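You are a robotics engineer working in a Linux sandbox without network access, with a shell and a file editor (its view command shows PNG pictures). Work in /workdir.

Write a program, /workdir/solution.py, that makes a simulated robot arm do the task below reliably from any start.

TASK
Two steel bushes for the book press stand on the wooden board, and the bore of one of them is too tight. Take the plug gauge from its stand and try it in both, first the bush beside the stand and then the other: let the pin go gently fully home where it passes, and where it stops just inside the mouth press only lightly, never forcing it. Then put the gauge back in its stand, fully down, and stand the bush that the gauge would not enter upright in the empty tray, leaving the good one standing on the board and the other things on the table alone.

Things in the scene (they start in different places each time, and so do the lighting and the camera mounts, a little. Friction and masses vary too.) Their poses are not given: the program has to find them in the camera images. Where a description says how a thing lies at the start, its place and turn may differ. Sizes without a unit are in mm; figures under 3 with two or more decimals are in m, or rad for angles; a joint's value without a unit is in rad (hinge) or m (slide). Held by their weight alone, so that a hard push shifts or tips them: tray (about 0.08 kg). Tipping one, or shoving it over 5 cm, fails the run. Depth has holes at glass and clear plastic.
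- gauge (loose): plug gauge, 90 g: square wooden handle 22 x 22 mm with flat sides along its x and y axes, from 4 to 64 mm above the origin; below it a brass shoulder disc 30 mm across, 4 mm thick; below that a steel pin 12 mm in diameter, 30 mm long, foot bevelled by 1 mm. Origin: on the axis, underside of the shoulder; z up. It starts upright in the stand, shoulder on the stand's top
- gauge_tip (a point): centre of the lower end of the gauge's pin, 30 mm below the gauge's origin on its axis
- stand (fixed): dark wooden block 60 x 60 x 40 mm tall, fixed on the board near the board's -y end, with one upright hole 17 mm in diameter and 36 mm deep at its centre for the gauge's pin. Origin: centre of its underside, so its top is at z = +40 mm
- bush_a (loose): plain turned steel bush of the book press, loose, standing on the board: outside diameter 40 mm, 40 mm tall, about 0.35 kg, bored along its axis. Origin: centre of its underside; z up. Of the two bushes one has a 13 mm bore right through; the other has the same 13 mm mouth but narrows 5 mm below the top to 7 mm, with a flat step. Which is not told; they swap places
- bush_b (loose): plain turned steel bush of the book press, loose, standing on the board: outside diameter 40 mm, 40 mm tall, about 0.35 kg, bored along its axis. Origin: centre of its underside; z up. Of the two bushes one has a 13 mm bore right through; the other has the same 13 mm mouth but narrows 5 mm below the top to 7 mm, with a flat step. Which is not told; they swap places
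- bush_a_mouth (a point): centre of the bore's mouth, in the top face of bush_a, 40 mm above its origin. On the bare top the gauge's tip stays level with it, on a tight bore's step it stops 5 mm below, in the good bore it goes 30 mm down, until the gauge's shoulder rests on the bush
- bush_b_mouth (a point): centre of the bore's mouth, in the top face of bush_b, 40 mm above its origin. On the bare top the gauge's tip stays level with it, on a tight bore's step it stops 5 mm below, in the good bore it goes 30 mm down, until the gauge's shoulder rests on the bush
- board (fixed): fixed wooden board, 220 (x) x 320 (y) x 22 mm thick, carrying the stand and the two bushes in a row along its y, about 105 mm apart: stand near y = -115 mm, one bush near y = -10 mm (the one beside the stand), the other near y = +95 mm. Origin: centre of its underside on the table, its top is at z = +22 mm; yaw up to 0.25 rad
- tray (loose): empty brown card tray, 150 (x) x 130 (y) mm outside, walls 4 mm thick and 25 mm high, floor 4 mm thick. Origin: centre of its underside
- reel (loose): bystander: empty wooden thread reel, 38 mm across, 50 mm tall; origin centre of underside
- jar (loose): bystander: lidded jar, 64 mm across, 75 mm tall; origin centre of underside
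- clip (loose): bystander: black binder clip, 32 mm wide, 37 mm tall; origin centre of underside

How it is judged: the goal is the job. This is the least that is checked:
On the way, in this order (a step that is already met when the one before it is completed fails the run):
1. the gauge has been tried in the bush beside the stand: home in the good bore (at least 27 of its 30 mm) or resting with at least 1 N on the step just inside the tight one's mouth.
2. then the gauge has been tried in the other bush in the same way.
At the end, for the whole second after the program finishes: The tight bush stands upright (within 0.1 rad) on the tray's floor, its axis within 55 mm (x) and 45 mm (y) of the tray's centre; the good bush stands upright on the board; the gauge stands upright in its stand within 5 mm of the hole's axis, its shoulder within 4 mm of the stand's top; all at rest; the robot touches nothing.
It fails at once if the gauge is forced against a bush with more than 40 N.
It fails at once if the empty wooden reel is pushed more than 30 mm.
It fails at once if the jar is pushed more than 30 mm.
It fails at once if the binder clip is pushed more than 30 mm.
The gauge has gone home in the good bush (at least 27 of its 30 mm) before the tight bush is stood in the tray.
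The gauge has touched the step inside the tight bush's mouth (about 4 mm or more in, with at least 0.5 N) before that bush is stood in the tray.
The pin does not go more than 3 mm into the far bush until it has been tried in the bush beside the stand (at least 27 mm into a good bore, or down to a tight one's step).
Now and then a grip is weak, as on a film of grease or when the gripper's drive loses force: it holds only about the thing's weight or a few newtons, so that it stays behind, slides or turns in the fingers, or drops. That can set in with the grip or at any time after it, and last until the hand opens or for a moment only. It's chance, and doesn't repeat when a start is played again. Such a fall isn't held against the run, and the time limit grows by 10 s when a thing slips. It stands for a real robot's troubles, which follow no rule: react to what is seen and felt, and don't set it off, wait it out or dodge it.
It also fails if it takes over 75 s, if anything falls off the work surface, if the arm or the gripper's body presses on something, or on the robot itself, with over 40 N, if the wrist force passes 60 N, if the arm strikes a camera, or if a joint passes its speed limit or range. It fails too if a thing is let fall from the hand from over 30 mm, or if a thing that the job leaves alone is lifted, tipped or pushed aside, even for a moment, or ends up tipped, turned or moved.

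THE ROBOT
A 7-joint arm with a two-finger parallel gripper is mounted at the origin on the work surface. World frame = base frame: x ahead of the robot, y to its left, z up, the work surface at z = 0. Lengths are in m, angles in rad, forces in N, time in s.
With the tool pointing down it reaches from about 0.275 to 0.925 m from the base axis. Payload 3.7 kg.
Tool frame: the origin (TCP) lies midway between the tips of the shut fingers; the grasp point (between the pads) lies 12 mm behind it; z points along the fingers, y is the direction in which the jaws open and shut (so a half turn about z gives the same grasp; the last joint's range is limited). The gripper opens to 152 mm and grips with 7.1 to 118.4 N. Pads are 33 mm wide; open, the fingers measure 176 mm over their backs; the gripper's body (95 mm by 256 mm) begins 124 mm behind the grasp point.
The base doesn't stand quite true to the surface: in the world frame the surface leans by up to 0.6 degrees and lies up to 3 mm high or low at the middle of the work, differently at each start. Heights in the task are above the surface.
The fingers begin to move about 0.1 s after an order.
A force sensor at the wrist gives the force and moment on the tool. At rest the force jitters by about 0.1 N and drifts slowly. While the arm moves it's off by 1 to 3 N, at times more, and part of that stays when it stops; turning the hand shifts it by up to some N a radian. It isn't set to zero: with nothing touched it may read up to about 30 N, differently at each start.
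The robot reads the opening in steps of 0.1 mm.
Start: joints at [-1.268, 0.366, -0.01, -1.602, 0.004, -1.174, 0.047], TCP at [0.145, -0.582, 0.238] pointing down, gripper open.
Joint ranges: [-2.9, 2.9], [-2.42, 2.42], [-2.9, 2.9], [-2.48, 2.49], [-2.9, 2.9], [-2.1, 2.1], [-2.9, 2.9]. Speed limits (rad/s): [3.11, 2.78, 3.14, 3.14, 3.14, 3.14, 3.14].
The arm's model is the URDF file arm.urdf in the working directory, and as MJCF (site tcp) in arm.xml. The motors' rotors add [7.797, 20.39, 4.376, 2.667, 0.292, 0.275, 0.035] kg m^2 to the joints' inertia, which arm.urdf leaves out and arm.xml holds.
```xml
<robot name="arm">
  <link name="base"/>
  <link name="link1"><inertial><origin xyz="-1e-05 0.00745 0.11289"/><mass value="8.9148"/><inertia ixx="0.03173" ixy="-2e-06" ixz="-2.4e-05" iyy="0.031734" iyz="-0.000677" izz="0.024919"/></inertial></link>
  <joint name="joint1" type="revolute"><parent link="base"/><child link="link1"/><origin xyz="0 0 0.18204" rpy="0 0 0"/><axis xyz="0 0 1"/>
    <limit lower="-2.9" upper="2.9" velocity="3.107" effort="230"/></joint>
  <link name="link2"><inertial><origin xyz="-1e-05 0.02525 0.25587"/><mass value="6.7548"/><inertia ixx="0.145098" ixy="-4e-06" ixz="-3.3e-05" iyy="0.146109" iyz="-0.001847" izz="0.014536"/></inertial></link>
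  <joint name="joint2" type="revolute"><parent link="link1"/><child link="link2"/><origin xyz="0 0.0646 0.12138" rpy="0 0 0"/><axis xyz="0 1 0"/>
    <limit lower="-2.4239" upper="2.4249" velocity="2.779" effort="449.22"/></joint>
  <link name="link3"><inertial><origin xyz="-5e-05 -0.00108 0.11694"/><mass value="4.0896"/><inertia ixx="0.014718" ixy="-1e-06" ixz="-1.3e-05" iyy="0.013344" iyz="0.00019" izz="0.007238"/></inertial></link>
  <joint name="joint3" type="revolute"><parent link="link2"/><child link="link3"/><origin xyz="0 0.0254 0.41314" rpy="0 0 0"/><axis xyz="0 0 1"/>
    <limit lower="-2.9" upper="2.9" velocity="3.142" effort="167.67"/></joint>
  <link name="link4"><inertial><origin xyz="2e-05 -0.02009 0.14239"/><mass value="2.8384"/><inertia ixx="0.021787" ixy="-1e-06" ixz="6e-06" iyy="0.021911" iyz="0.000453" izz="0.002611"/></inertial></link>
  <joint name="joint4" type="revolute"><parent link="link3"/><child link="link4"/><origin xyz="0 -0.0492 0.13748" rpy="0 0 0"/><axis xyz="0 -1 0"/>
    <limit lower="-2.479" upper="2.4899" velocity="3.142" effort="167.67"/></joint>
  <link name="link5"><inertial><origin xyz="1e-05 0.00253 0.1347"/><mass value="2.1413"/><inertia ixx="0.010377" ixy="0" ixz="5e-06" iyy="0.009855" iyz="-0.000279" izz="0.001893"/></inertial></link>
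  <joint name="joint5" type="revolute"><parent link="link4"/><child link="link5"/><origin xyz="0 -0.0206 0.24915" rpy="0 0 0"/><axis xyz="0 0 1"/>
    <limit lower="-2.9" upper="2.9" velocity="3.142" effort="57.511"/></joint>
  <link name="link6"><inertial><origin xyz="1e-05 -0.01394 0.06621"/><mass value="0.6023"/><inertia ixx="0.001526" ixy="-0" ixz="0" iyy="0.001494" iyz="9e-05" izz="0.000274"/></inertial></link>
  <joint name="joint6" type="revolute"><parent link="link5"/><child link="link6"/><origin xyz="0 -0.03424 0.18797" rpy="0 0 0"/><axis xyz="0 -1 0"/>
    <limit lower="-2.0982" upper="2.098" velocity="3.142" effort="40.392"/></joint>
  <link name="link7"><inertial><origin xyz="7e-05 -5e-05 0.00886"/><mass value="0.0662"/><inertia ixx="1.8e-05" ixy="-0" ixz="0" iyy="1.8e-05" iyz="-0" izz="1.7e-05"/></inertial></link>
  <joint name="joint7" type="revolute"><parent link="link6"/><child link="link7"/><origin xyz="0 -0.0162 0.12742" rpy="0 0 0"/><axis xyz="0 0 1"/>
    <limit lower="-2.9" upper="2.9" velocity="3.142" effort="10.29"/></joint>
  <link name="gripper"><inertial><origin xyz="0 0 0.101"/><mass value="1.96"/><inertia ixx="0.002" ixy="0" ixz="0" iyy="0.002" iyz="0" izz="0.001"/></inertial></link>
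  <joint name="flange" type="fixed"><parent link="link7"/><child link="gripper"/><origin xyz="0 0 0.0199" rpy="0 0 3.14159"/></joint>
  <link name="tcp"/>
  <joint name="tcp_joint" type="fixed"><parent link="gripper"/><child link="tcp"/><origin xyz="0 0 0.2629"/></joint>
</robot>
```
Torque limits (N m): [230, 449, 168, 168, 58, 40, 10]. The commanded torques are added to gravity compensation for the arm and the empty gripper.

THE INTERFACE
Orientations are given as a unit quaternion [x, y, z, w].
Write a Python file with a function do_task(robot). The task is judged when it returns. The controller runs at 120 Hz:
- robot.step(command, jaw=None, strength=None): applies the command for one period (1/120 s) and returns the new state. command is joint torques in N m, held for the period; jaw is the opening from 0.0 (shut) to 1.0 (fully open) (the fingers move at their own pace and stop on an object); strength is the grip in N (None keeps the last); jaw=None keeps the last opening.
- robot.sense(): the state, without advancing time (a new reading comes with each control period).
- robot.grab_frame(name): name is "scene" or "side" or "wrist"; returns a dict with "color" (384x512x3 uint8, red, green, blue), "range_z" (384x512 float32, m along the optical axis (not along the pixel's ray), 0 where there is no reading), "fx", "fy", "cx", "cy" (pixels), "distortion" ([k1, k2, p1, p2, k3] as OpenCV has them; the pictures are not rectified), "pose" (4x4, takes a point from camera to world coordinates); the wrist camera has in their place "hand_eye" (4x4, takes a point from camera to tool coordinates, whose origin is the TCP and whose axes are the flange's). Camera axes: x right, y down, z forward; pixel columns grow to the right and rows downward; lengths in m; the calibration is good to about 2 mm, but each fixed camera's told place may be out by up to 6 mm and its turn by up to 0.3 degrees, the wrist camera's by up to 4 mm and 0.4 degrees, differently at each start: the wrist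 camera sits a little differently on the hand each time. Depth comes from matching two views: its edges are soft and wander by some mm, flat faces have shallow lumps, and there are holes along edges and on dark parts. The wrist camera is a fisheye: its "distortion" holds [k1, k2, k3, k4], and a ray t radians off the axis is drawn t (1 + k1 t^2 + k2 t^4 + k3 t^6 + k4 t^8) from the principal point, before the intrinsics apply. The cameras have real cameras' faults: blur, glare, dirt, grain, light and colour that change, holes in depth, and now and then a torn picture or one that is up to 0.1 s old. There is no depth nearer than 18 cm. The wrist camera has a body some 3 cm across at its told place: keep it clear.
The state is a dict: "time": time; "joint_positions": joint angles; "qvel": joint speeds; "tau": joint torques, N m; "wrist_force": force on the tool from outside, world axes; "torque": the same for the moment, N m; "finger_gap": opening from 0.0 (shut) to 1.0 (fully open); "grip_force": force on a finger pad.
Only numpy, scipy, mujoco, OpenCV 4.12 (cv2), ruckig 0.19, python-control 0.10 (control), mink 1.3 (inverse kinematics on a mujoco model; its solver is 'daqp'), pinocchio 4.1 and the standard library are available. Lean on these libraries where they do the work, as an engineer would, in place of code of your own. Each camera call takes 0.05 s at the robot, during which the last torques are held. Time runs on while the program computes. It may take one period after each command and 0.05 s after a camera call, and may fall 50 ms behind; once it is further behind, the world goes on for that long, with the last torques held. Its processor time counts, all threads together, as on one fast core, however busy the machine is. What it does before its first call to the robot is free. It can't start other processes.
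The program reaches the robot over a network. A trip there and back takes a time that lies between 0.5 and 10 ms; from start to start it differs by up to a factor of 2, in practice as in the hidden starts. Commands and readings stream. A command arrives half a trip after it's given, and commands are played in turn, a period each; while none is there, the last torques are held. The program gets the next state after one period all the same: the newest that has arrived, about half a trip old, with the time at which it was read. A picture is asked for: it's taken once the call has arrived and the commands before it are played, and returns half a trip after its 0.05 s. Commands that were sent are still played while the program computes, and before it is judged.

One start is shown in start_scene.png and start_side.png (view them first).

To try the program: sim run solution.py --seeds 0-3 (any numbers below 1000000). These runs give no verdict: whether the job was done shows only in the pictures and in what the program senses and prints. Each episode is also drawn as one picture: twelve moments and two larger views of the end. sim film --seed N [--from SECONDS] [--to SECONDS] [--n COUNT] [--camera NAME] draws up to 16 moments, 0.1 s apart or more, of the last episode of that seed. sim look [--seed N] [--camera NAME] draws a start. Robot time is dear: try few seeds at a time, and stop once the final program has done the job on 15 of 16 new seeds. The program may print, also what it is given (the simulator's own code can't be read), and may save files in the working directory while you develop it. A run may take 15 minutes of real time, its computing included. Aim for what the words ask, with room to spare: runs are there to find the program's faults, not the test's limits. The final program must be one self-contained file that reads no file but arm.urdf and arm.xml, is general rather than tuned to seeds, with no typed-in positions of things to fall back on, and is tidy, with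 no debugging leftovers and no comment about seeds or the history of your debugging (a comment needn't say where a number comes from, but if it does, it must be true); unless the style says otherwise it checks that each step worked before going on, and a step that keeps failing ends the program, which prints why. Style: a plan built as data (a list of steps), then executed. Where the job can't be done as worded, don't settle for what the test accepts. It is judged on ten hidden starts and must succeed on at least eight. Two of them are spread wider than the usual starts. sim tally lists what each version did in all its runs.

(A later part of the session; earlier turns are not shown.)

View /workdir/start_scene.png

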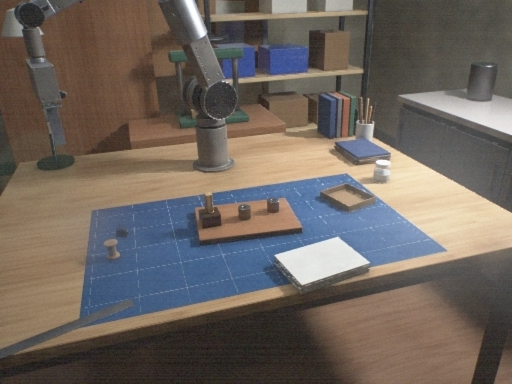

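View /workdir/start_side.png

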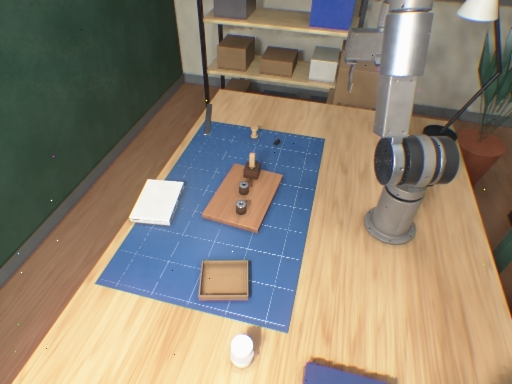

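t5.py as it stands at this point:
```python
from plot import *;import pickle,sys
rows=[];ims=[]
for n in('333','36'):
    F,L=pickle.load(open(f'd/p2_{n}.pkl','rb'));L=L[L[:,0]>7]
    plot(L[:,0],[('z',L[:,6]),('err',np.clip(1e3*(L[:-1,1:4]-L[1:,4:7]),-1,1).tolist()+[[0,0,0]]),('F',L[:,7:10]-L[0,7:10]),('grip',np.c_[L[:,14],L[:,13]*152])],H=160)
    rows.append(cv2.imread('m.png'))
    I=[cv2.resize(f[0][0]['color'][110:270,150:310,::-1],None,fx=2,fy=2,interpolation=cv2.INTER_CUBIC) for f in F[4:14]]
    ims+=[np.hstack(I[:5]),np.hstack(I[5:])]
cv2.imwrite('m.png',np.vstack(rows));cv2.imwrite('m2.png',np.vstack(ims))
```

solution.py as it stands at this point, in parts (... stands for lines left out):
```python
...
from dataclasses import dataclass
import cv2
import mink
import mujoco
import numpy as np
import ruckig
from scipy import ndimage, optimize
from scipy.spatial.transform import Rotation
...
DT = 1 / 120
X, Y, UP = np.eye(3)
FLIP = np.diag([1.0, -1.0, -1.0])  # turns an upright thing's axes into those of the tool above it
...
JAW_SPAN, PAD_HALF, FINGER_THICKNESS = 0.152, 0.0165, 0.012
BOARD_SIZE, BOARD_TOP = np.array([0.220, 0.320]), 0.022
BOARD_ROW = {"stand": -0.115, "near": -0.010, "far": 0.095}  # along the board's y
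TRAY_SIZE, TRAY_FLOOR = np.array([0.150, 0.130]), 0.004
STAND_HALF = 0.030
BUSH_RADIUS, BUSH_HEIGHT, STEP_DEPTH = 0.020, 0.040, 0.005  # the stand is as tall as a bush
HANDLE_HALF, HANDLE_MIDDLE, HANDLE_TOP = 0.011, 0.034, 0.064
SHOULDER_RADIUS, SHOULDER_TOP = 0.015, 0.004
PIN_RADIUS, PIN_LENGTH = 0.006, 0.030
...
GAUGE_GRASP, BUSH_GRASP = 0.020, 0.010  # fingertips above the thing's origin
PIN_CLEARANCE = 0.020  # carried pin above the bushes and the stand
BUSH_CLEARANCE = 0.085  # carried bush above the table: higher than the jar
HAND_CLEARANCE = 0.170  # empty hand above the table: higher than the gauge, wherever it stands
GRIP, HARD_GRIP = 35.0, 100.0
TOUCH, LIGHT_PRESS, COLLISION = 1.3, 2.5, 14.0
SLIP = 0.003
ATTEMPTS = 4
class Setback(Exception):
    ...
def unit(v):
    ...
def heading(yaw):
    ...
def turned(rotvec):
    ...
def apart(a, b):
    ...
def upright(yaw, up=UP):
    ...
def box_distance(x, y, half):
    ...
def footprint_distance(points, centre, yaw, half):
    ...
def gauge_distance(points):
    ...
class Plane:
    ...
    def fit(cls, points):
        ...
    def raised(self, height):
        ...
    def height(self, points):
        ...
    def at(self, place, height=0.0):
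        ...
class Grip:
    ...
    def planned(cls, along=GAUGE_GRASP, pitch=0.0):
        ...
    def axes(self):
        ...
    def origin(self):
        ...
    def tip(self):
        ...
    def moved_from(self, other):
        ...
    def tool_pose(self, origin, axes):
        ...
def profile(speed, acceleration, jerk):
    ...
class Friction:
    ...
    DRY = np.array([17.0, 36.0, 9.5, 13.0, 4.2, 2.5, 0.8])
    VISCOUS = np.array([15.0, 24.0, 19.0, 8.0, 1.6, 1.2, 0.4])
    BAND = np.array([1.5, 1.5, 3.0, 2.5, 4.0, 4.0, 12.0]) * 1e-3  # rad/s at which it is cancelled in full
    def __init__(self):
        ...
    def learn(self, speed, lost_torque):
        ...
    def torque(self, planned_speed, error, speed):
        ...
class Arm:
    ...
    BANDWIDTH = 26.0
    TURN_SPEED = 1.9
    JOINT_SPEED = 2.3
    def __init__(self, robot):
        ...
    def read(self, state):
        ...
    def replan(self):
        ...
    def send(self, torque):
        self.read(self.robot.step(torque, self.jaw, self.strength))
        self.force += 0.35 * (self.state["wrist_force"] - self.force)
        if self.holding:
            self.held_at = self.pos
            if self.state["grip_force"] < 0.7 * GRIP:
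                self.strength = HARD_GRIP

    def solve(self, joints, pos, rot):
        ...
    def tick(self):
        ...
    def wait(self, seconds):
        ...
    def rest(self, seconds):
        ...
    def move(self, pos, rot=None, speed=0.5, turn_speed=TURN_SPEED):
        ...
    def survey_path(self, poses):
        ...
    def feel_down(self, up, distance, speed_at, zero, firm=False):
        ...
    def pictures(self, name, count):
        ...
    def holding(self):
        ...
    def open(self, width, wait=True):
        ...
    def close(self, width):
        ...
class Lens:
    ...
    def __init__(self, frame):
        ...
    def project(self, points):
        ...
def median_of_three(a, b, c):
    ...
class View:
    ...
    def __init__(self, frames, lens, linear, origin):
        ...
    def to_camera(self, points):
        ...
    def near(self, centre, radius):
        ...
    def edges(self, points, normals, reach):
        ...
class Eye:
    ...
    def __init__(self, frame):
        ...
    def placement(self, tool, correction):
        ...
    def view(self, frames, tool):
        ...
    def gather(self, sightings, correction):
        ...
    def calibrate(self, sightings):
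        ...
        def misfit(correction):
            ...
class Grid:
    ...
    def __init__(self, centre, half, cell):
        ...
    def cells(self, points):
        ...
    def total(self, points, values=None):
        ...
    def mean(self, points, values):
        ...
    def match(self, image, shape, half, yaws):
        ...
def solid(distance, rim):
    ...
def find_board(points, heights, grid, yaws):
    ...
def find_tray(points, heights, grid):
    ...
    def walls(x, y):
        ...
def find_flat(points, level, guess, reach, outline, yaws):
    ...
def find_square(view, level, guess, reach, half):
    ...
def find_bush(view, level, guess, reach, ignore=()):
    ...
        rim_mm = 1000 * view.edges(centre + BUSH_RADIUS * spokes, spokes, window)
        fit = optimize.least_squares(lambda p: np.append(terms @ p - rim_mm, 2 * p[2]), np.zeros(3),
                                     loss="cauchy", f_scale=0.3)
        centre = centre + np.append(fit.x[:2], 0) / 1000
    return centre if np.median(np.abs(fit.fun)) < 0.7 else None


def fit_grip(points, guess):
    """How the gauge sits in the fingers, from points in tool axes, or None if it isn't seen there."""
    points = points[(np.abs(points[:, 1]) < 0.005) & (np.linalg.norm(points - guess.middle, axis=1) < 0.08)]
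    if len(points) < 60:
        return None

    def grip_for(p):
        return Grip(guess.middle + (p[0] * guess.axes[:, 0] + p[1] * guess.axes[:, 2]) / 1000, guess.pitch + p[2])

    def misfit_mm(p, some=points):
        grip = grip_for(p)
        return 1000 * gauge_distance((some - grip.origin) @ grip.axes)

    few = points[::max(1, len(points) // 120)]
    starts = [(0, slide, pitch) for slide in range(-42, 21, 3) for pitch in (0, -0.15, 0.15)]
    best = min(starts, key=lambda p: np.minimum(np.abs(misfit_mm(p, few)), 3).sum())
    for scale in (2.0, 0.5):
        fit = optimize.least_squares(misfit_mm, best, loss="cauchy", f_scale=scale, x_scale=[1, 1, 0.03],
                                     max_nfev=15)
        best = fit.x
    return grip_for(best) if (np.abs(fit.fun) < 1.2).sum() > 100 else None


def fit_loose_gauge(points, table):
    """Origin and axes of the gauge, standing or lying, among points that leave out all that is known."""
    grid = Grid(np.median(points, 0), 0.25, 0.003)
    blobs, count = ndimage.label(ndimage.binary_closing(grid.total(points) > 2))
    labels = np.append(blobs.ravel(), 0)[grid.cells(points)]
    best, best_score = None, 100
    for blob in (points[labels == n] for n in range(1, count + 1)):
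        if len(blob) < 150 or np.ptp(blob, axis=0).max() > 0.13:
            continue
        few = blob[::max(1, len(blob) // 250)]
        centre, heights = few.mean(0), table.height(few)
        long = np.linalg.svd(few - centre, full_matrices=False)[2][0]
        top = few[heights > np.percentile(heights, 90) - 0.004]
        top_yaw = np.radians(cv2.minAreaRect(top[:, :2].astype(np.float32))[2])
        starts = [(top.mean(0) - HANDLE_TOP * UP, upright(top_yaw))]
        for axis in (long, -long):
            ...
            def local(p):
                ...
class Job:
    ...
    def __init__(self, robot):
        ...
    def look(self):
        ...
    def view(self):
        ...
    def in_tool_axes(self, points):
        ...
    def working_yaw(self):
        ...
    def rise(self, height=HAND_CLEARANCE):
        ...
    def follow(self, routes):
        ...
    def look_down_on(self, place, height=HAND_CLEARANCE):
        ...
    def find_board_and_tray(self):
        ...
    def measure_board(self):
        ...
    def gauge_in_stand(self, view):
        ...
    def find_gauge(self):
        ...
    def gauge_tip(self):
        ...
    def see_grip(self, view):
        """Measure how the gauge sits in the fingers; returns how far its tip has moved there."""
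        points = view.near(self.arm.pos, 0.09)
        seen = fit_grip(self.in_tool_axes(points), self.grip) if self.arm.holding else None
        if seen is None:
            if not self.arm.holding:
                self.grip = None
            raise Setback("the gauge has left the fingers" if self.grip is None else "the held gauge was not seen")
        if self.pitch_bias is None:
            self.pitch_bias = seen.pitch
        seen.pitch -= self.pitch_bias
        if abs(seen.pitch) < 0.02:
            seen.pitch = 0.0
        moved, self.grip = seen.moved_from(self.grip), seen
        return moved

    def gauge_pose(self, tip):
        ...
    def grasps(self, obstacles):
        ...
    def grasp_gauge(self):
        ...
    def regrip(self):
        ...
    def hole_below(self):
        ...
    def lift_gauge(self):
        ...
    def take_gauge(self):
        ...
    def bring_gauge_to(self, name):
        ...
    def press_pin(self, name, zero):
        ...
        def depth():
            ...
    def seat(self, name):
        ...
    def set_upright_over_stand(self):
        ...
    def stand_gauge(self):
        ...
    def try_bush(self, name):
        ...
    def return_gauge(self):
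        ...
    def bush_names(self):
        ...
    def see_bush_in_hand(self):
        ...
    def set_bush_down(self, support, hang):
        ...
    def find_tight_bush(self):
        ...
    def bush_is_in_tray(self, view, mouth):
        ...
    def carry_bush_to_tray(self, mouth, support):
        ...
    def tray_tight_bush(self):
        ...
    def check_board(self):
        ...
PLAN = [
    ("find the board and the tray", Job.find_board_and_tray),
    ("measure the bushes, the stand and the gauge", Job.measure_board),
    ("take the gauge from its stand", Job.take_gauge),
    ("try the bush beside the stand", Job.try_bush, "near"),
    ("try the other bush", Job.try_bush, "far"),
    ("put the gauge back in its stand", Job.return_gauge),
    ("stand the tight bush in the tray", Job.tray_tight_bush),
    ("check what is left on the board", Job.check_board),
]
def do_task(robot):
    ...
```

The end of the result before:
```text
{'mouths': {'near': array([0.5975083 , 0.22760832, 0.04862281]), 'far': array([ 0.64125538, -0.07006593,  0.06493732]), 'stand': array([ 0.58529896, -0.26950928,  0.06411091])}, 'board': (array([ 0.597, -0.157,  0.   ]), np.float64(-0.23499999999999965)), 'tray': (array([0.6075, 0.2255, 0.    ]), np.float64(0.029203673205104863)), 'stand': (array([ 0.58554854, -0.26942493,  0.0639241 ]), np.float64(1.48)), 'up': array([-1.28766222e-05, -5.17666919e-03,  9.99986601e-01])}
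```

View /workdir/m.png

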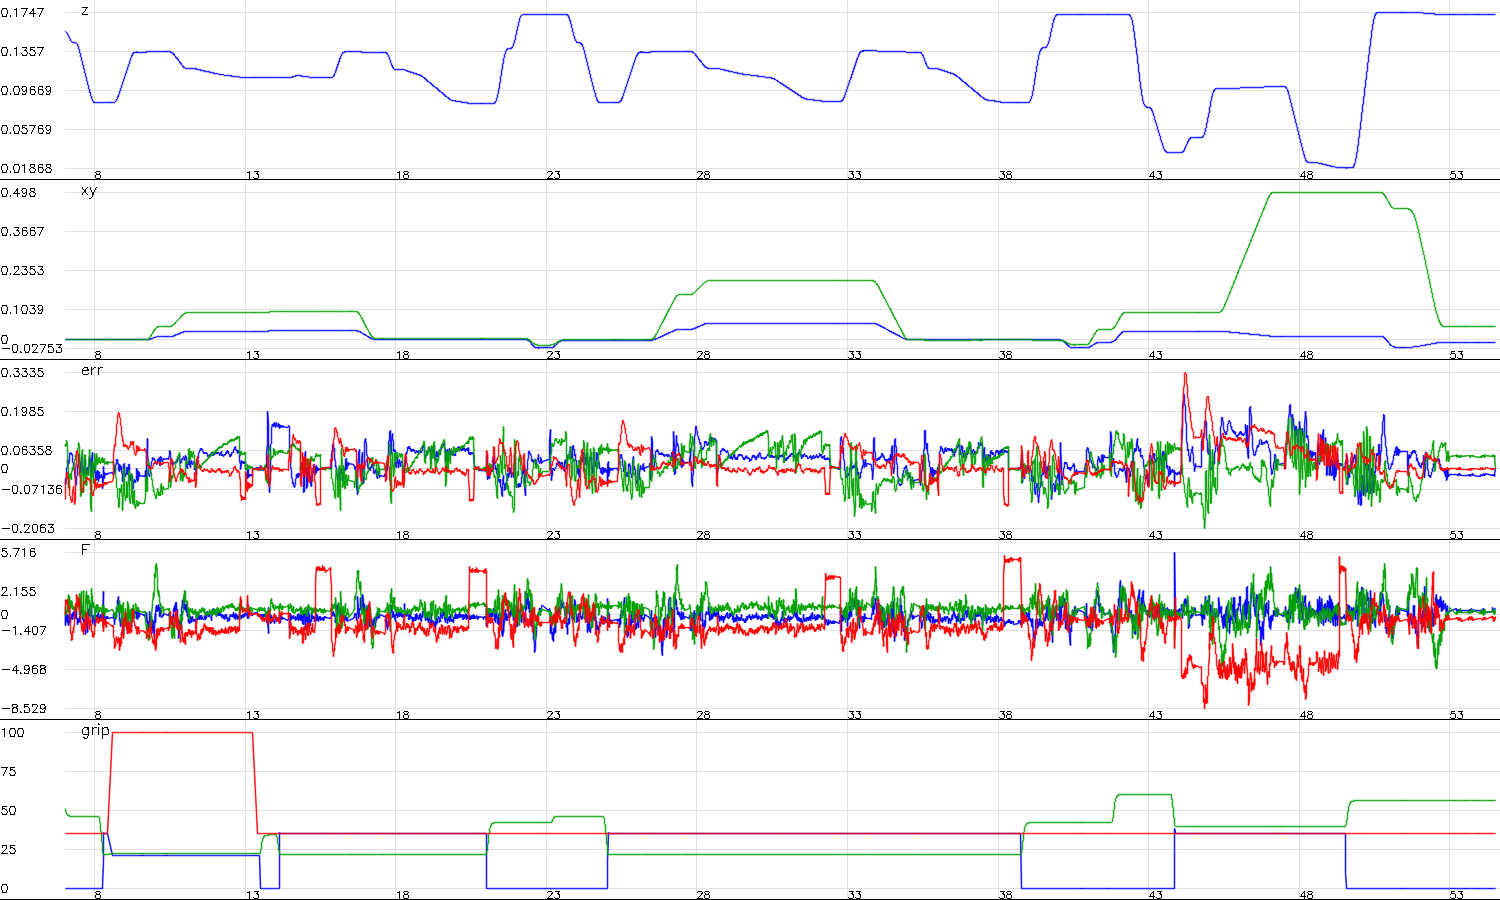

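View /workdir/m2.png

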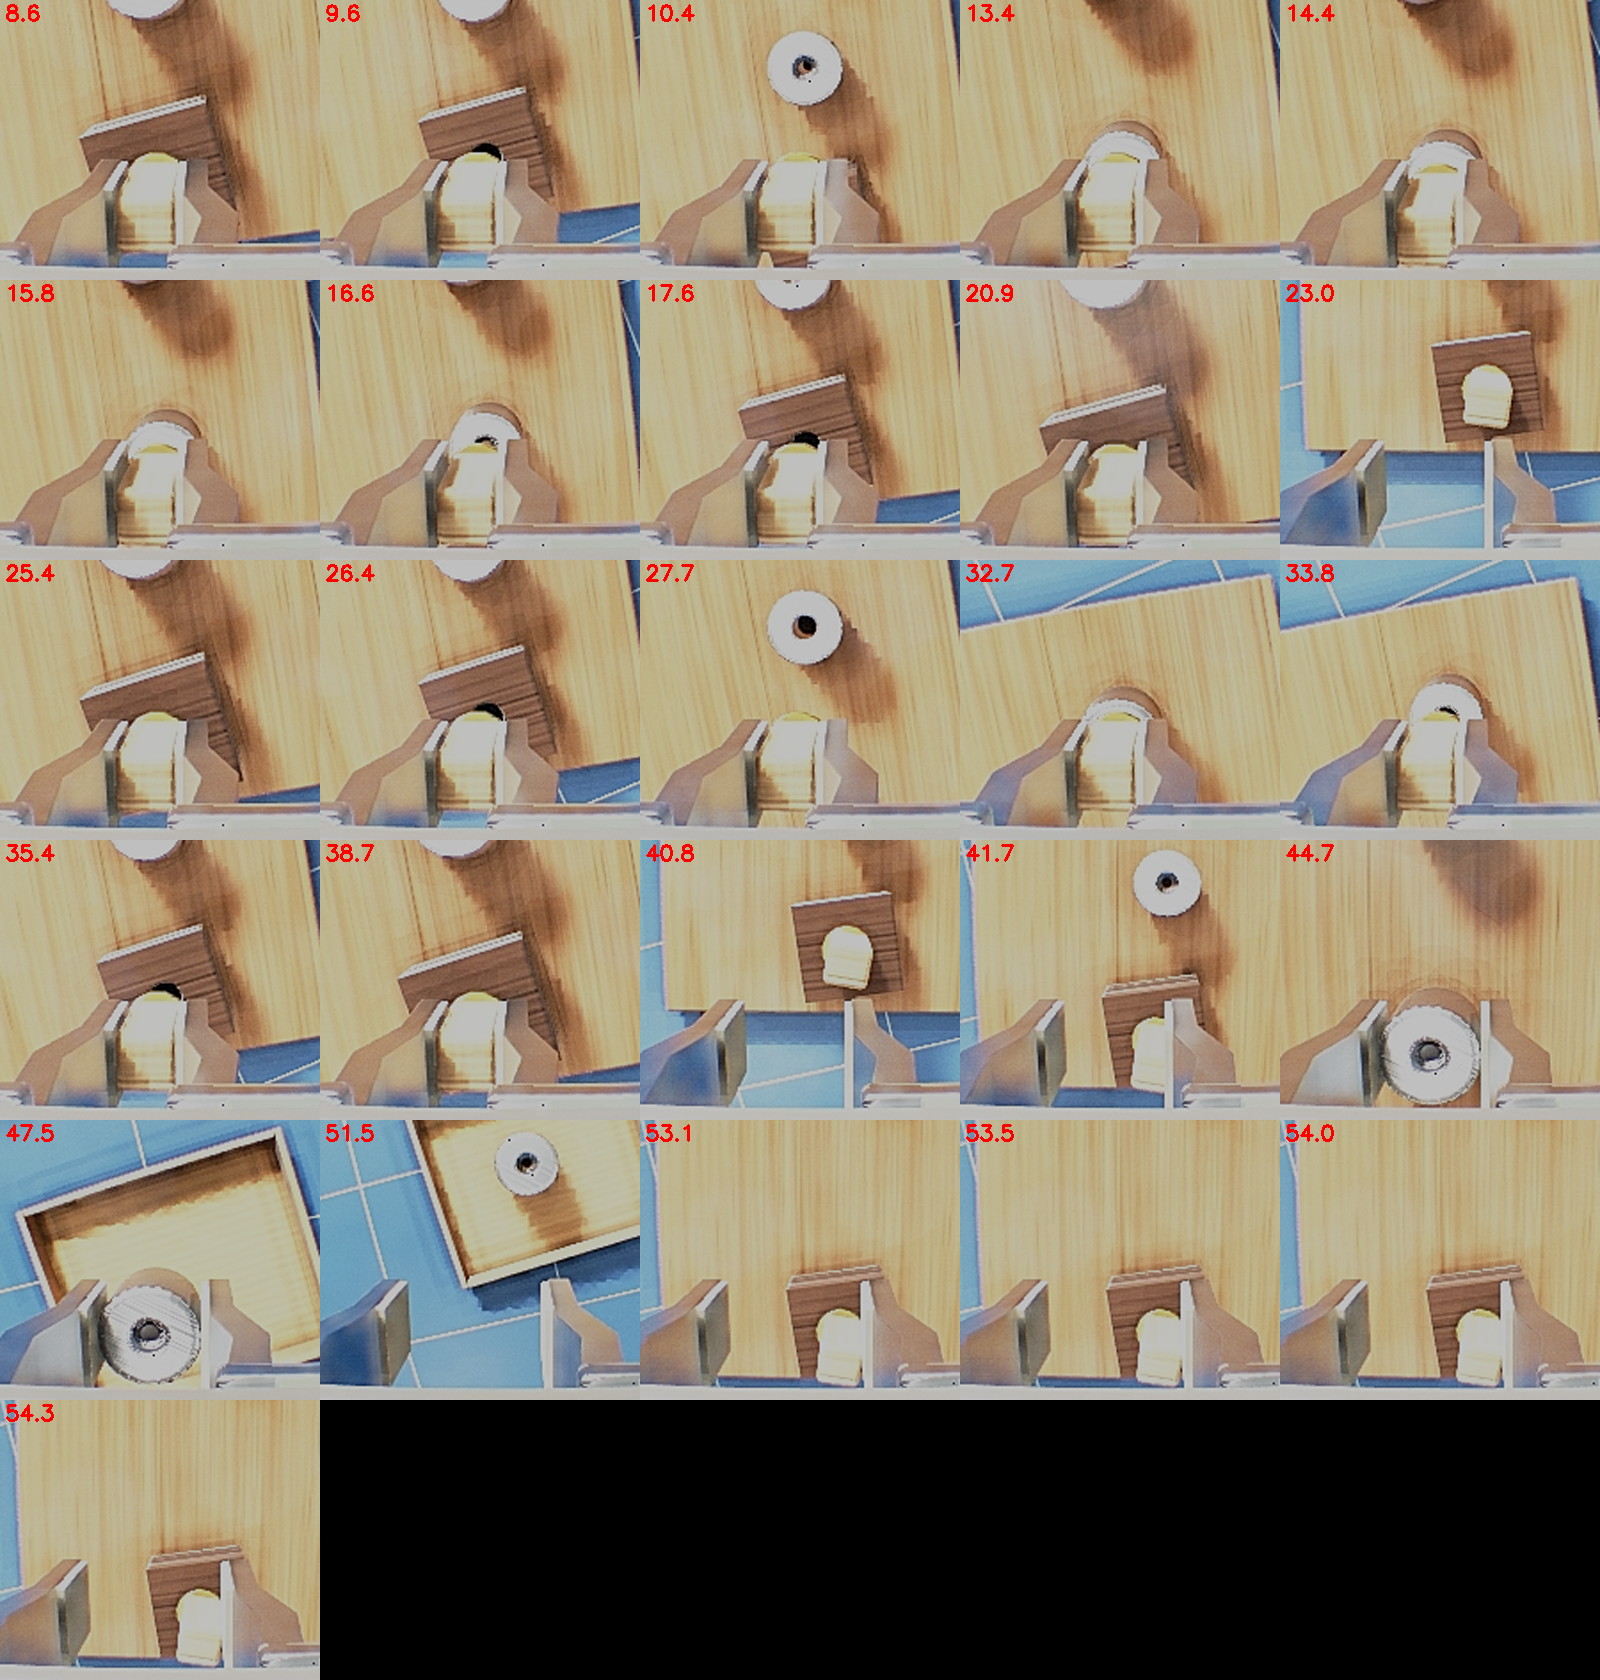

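```bash
cd /workdir; cat > ed.py <<'E'
import re
class Ed:
    def __init__(s): s.t=open('solution.py').read()
    def rep(s,a,b):
        assert s.t.count(a)==1,(s.t.count(a),a); s.t=s.t.replace(a,b)
    def fn(s,name,new):
        m=list(re.finditer(r'^( *)def %s\('%name,s.t,re.M));assert len(m)==1,name;m=m[0]
        n=len(m.group(1));e=re.compile(r'\n+(?=^ {0,%d}[^ \n])'%n,re.M).search(s.t,m.end())
        s.t=s.t[:m.start()]+new.strip('\n')+s.t[e.start():]
    def save(s): open('solution.py','w').write(s.t)
E
python - <<'E'
from ed import *
e=Ed()
e.fn('fit_grip','''
def fit_grip(points, guess):
    """How the gauge sits in the fingers, from points in tool axes, or None if it isn't seen there."""
    points = points[(np.abs(points[:, 1]) < 0.005) & (np.linalg.norm(points - guess.middle, axis=1) < 0.08)]
    if len(points) < 60:
        return None

    def grip_for(p):
        return Grip(guess.middle + (p[0] * guess.axes[:, 0] + p[1] * guess.axes[:, 2]) / 1000, guess.pitch + p[2])

    def local(p, some):
        grip = grip_for(p)
        return (some - grip.origin) @ grip.axes

    def misfit_mm(p, some):
        return 1000 * gauge_distance(local(p, some))

    def refine(start, some, scale):
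        return optimize.least_squares(misfit_mm, start, args=(some,), loss="cauchy", f_scale=scale,
                                      x_scale=[1, 1, 0.03], max_nfev=12)

    few = points[::max(1, len(points) // 120)]
    starts = [(0, slide, pitch) for slide in range(-42, 21, 3) for pitch in (0, -0.15, 0.15)]
    fit = refine(min(starts, key=lambda p: np.minimum(np.abs(misfit_mm(p, few)), 3).sum()), few, 1.5)
    for _ in range(2):  # depth rounds the edges off, so the end of the fit uses the handle's flats alone
        x, _, z = local(fit.x, points).T
        side = (z > 0.012) & (z < HANDLE_TOP - 0.008)
        top = (z > HANDLE_TOP - 0.008) & (np.abs(x) < HANDLE_HALF - 0.004)
        flats = points[(side | top) & (np.abs(misfit_mm(fit.x, points)) < 3)]
        if len(flats) < 60:
            return None
        fit = refine(fit.x, flats, 0.7)
    return grip_for(fit.x)
''')
e.rep('''        points = view.near(self.arm.pos, 0.09)
''','''        points = view.near(self.arm.pos, 0.09)
        points = points[self.tops.height(points) > 0.007]
''')
e.rep('''            if self.state["grip_force"] < 0.7 * GRIP:
                self.strength = HARD_GRIP
''','')
e.save()
E
cat > t7.py <<'E'
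import pickle,time
exec(open('solution.py').read())
def run(items,tops):
  for t,f,tool,c in items:
    eye.correction=np.array(c);v=eye.view([f]*3,tool);P=v.near(tool[0],.09);P=P[P[:,2]>tops+.007];t0=time.time()
    g=fit_grip((P-tool[0])@tool[1],Grip.planned());print('%.1f'%t,g and ((g.middle*1e3).round(2),round(g.pitch,3)),'%.3f'%(time.time()-t0))
V,L,K,tp=pickle.load(open('d/r_287.pkl','rb'));eye=Eye(V[0][1]);run([v for v in V if 8<v[0]<40],.064)
for n,c,z in(('333',[0.3,0.6,-3.3,-2.6,-1.4,0,1.3],.058),('36',[4.2,-2,4,.4,1.4,0,-2.3],.063)):
    F,L=pickle.load(open(f'd/p2_{n}.pkl','rb'));eye=Eye(F[1][0][0]);print();run([(0,fr[0],t[::-1],c) for fr,t in F[4:]],z)
E
python t7.py
```

```text
8.6 (array([  0.61,   0.  , -13.48]), np.float64(0.01)) 0.013
9.6 (array([  0.56,   0.  , -13.45]), np.float64(0.013)) 0.012
10.4 (array([  0.61,   0.  , -13.44]), np.float64(0.002)) 0.014
13.4 (array([  0.41,   0.  , -13.63]), np.float64(0.005)) 0.012
14.4 (array([ -4.46,   0.  , -14.21]), np.float64(0.009)) 0.014
15.8 (array([ -4.53,   0.  , -14.27]), np.float64(0.001)) 0.012
16.6 (array([ -4.34,   0.  , -14.21]), np.float64(0.007)) 0.012
17.6 (array([ -4.42,   0.  , -14.28]), np.float64(0.002)) 0.013
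20.9 (array([ -4.39,   0.  , -14.31]), np.float64(0.008)) 0.014
23.0 None 0.000
25.4 (array([  0.99,   0.  , -13.46]), np.float64(0.005)) 0.012
26.4 (array([  1.01,   0.  , -13.49]), np.float64(0.012)) 0.012
27.7 (array([  0.91,   0.  , -13.45]), np.float64(0.005)) 0.012
32.7 (array([  1.02,   0.  , -13.52]), np.float64(0.01)) 0.012
33.8 (array([  0.92,   0.  , -13.54]), np.float64(0.01)) 0.011
35.4 (array([  1.12,   0.  , -13.44]), np.float64(0.01)) 0.011
38.7 (array([  0.92,   0.  , -13.49]), np.float64(-0.003)) 0.013

0.0 (array([  0.  ,   0.  , -13.72]), np.float64(-0.013)) 0.013
0.0 (array([  0.09,   0.  , -13.69]), np.float64(-0.007)) 0.015
0.0 (array([  0.2 ,   0.  , -13.74]), np.float64(-0.014)) 0.015
0.0 (array([  0.69,   0.  , -13.71]), np.float64(-0.007)) 0.012
0.0 (array([  0.42,   0.  , -13.73]), np.float64(-0.014)) 0.012
0.0 (array([  0.13,   0.  , -13.88]), np.float64(-0.018)) 0.012
0.0 (array([  0.42,   0.  , -13.83]), np.float64(-0.017)) 0.012
0.0 (array([  0.4 ,   0.  , -13.82]), np.float64(-0.018)) 0.014
0.0 (array([  0.28,   0.  , -13.8 ]), np.float64(-0.0)) 0.012
0.0 (array([  0.25,   0.  , -13.76]), np.float64(-0.018)) 0.012

0.0 (array([  0.58,   0.  , -13.86]), np.float64(0.029)) 0.013
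0.0 (array([  0.29,   0.  , -13.98]), np.float64(0.034)) 0.012
0.0 (array([  0.49,   0.  , -13.81]), np.float64(0.027)) 0.011
0.0 (array([  0.36,   0.  , -13.89]), np.float64(0.022)) 0.013
0.0 (array([  0.54,   0.  , -13.99]), np.float64(0.028)) 0.014
0.0 (array([  0.33,   0.  , -17.05]), np.float64(0.034)) 0.012
0.0 (array([  0.26,   0.  , -17.16]), np.float64(0.017)) 0.012
0.0 (array([  0.39,   0.  , -17.22]), np.float64(0.015)) 0.012
0.0 (array([ -0.17,   0.  , -25.73]), np.float64(0.023)) 0.012
0.0 (array([  0.16,   0.  , -25.8 ]), np.float64(0.011)) 0.012
```

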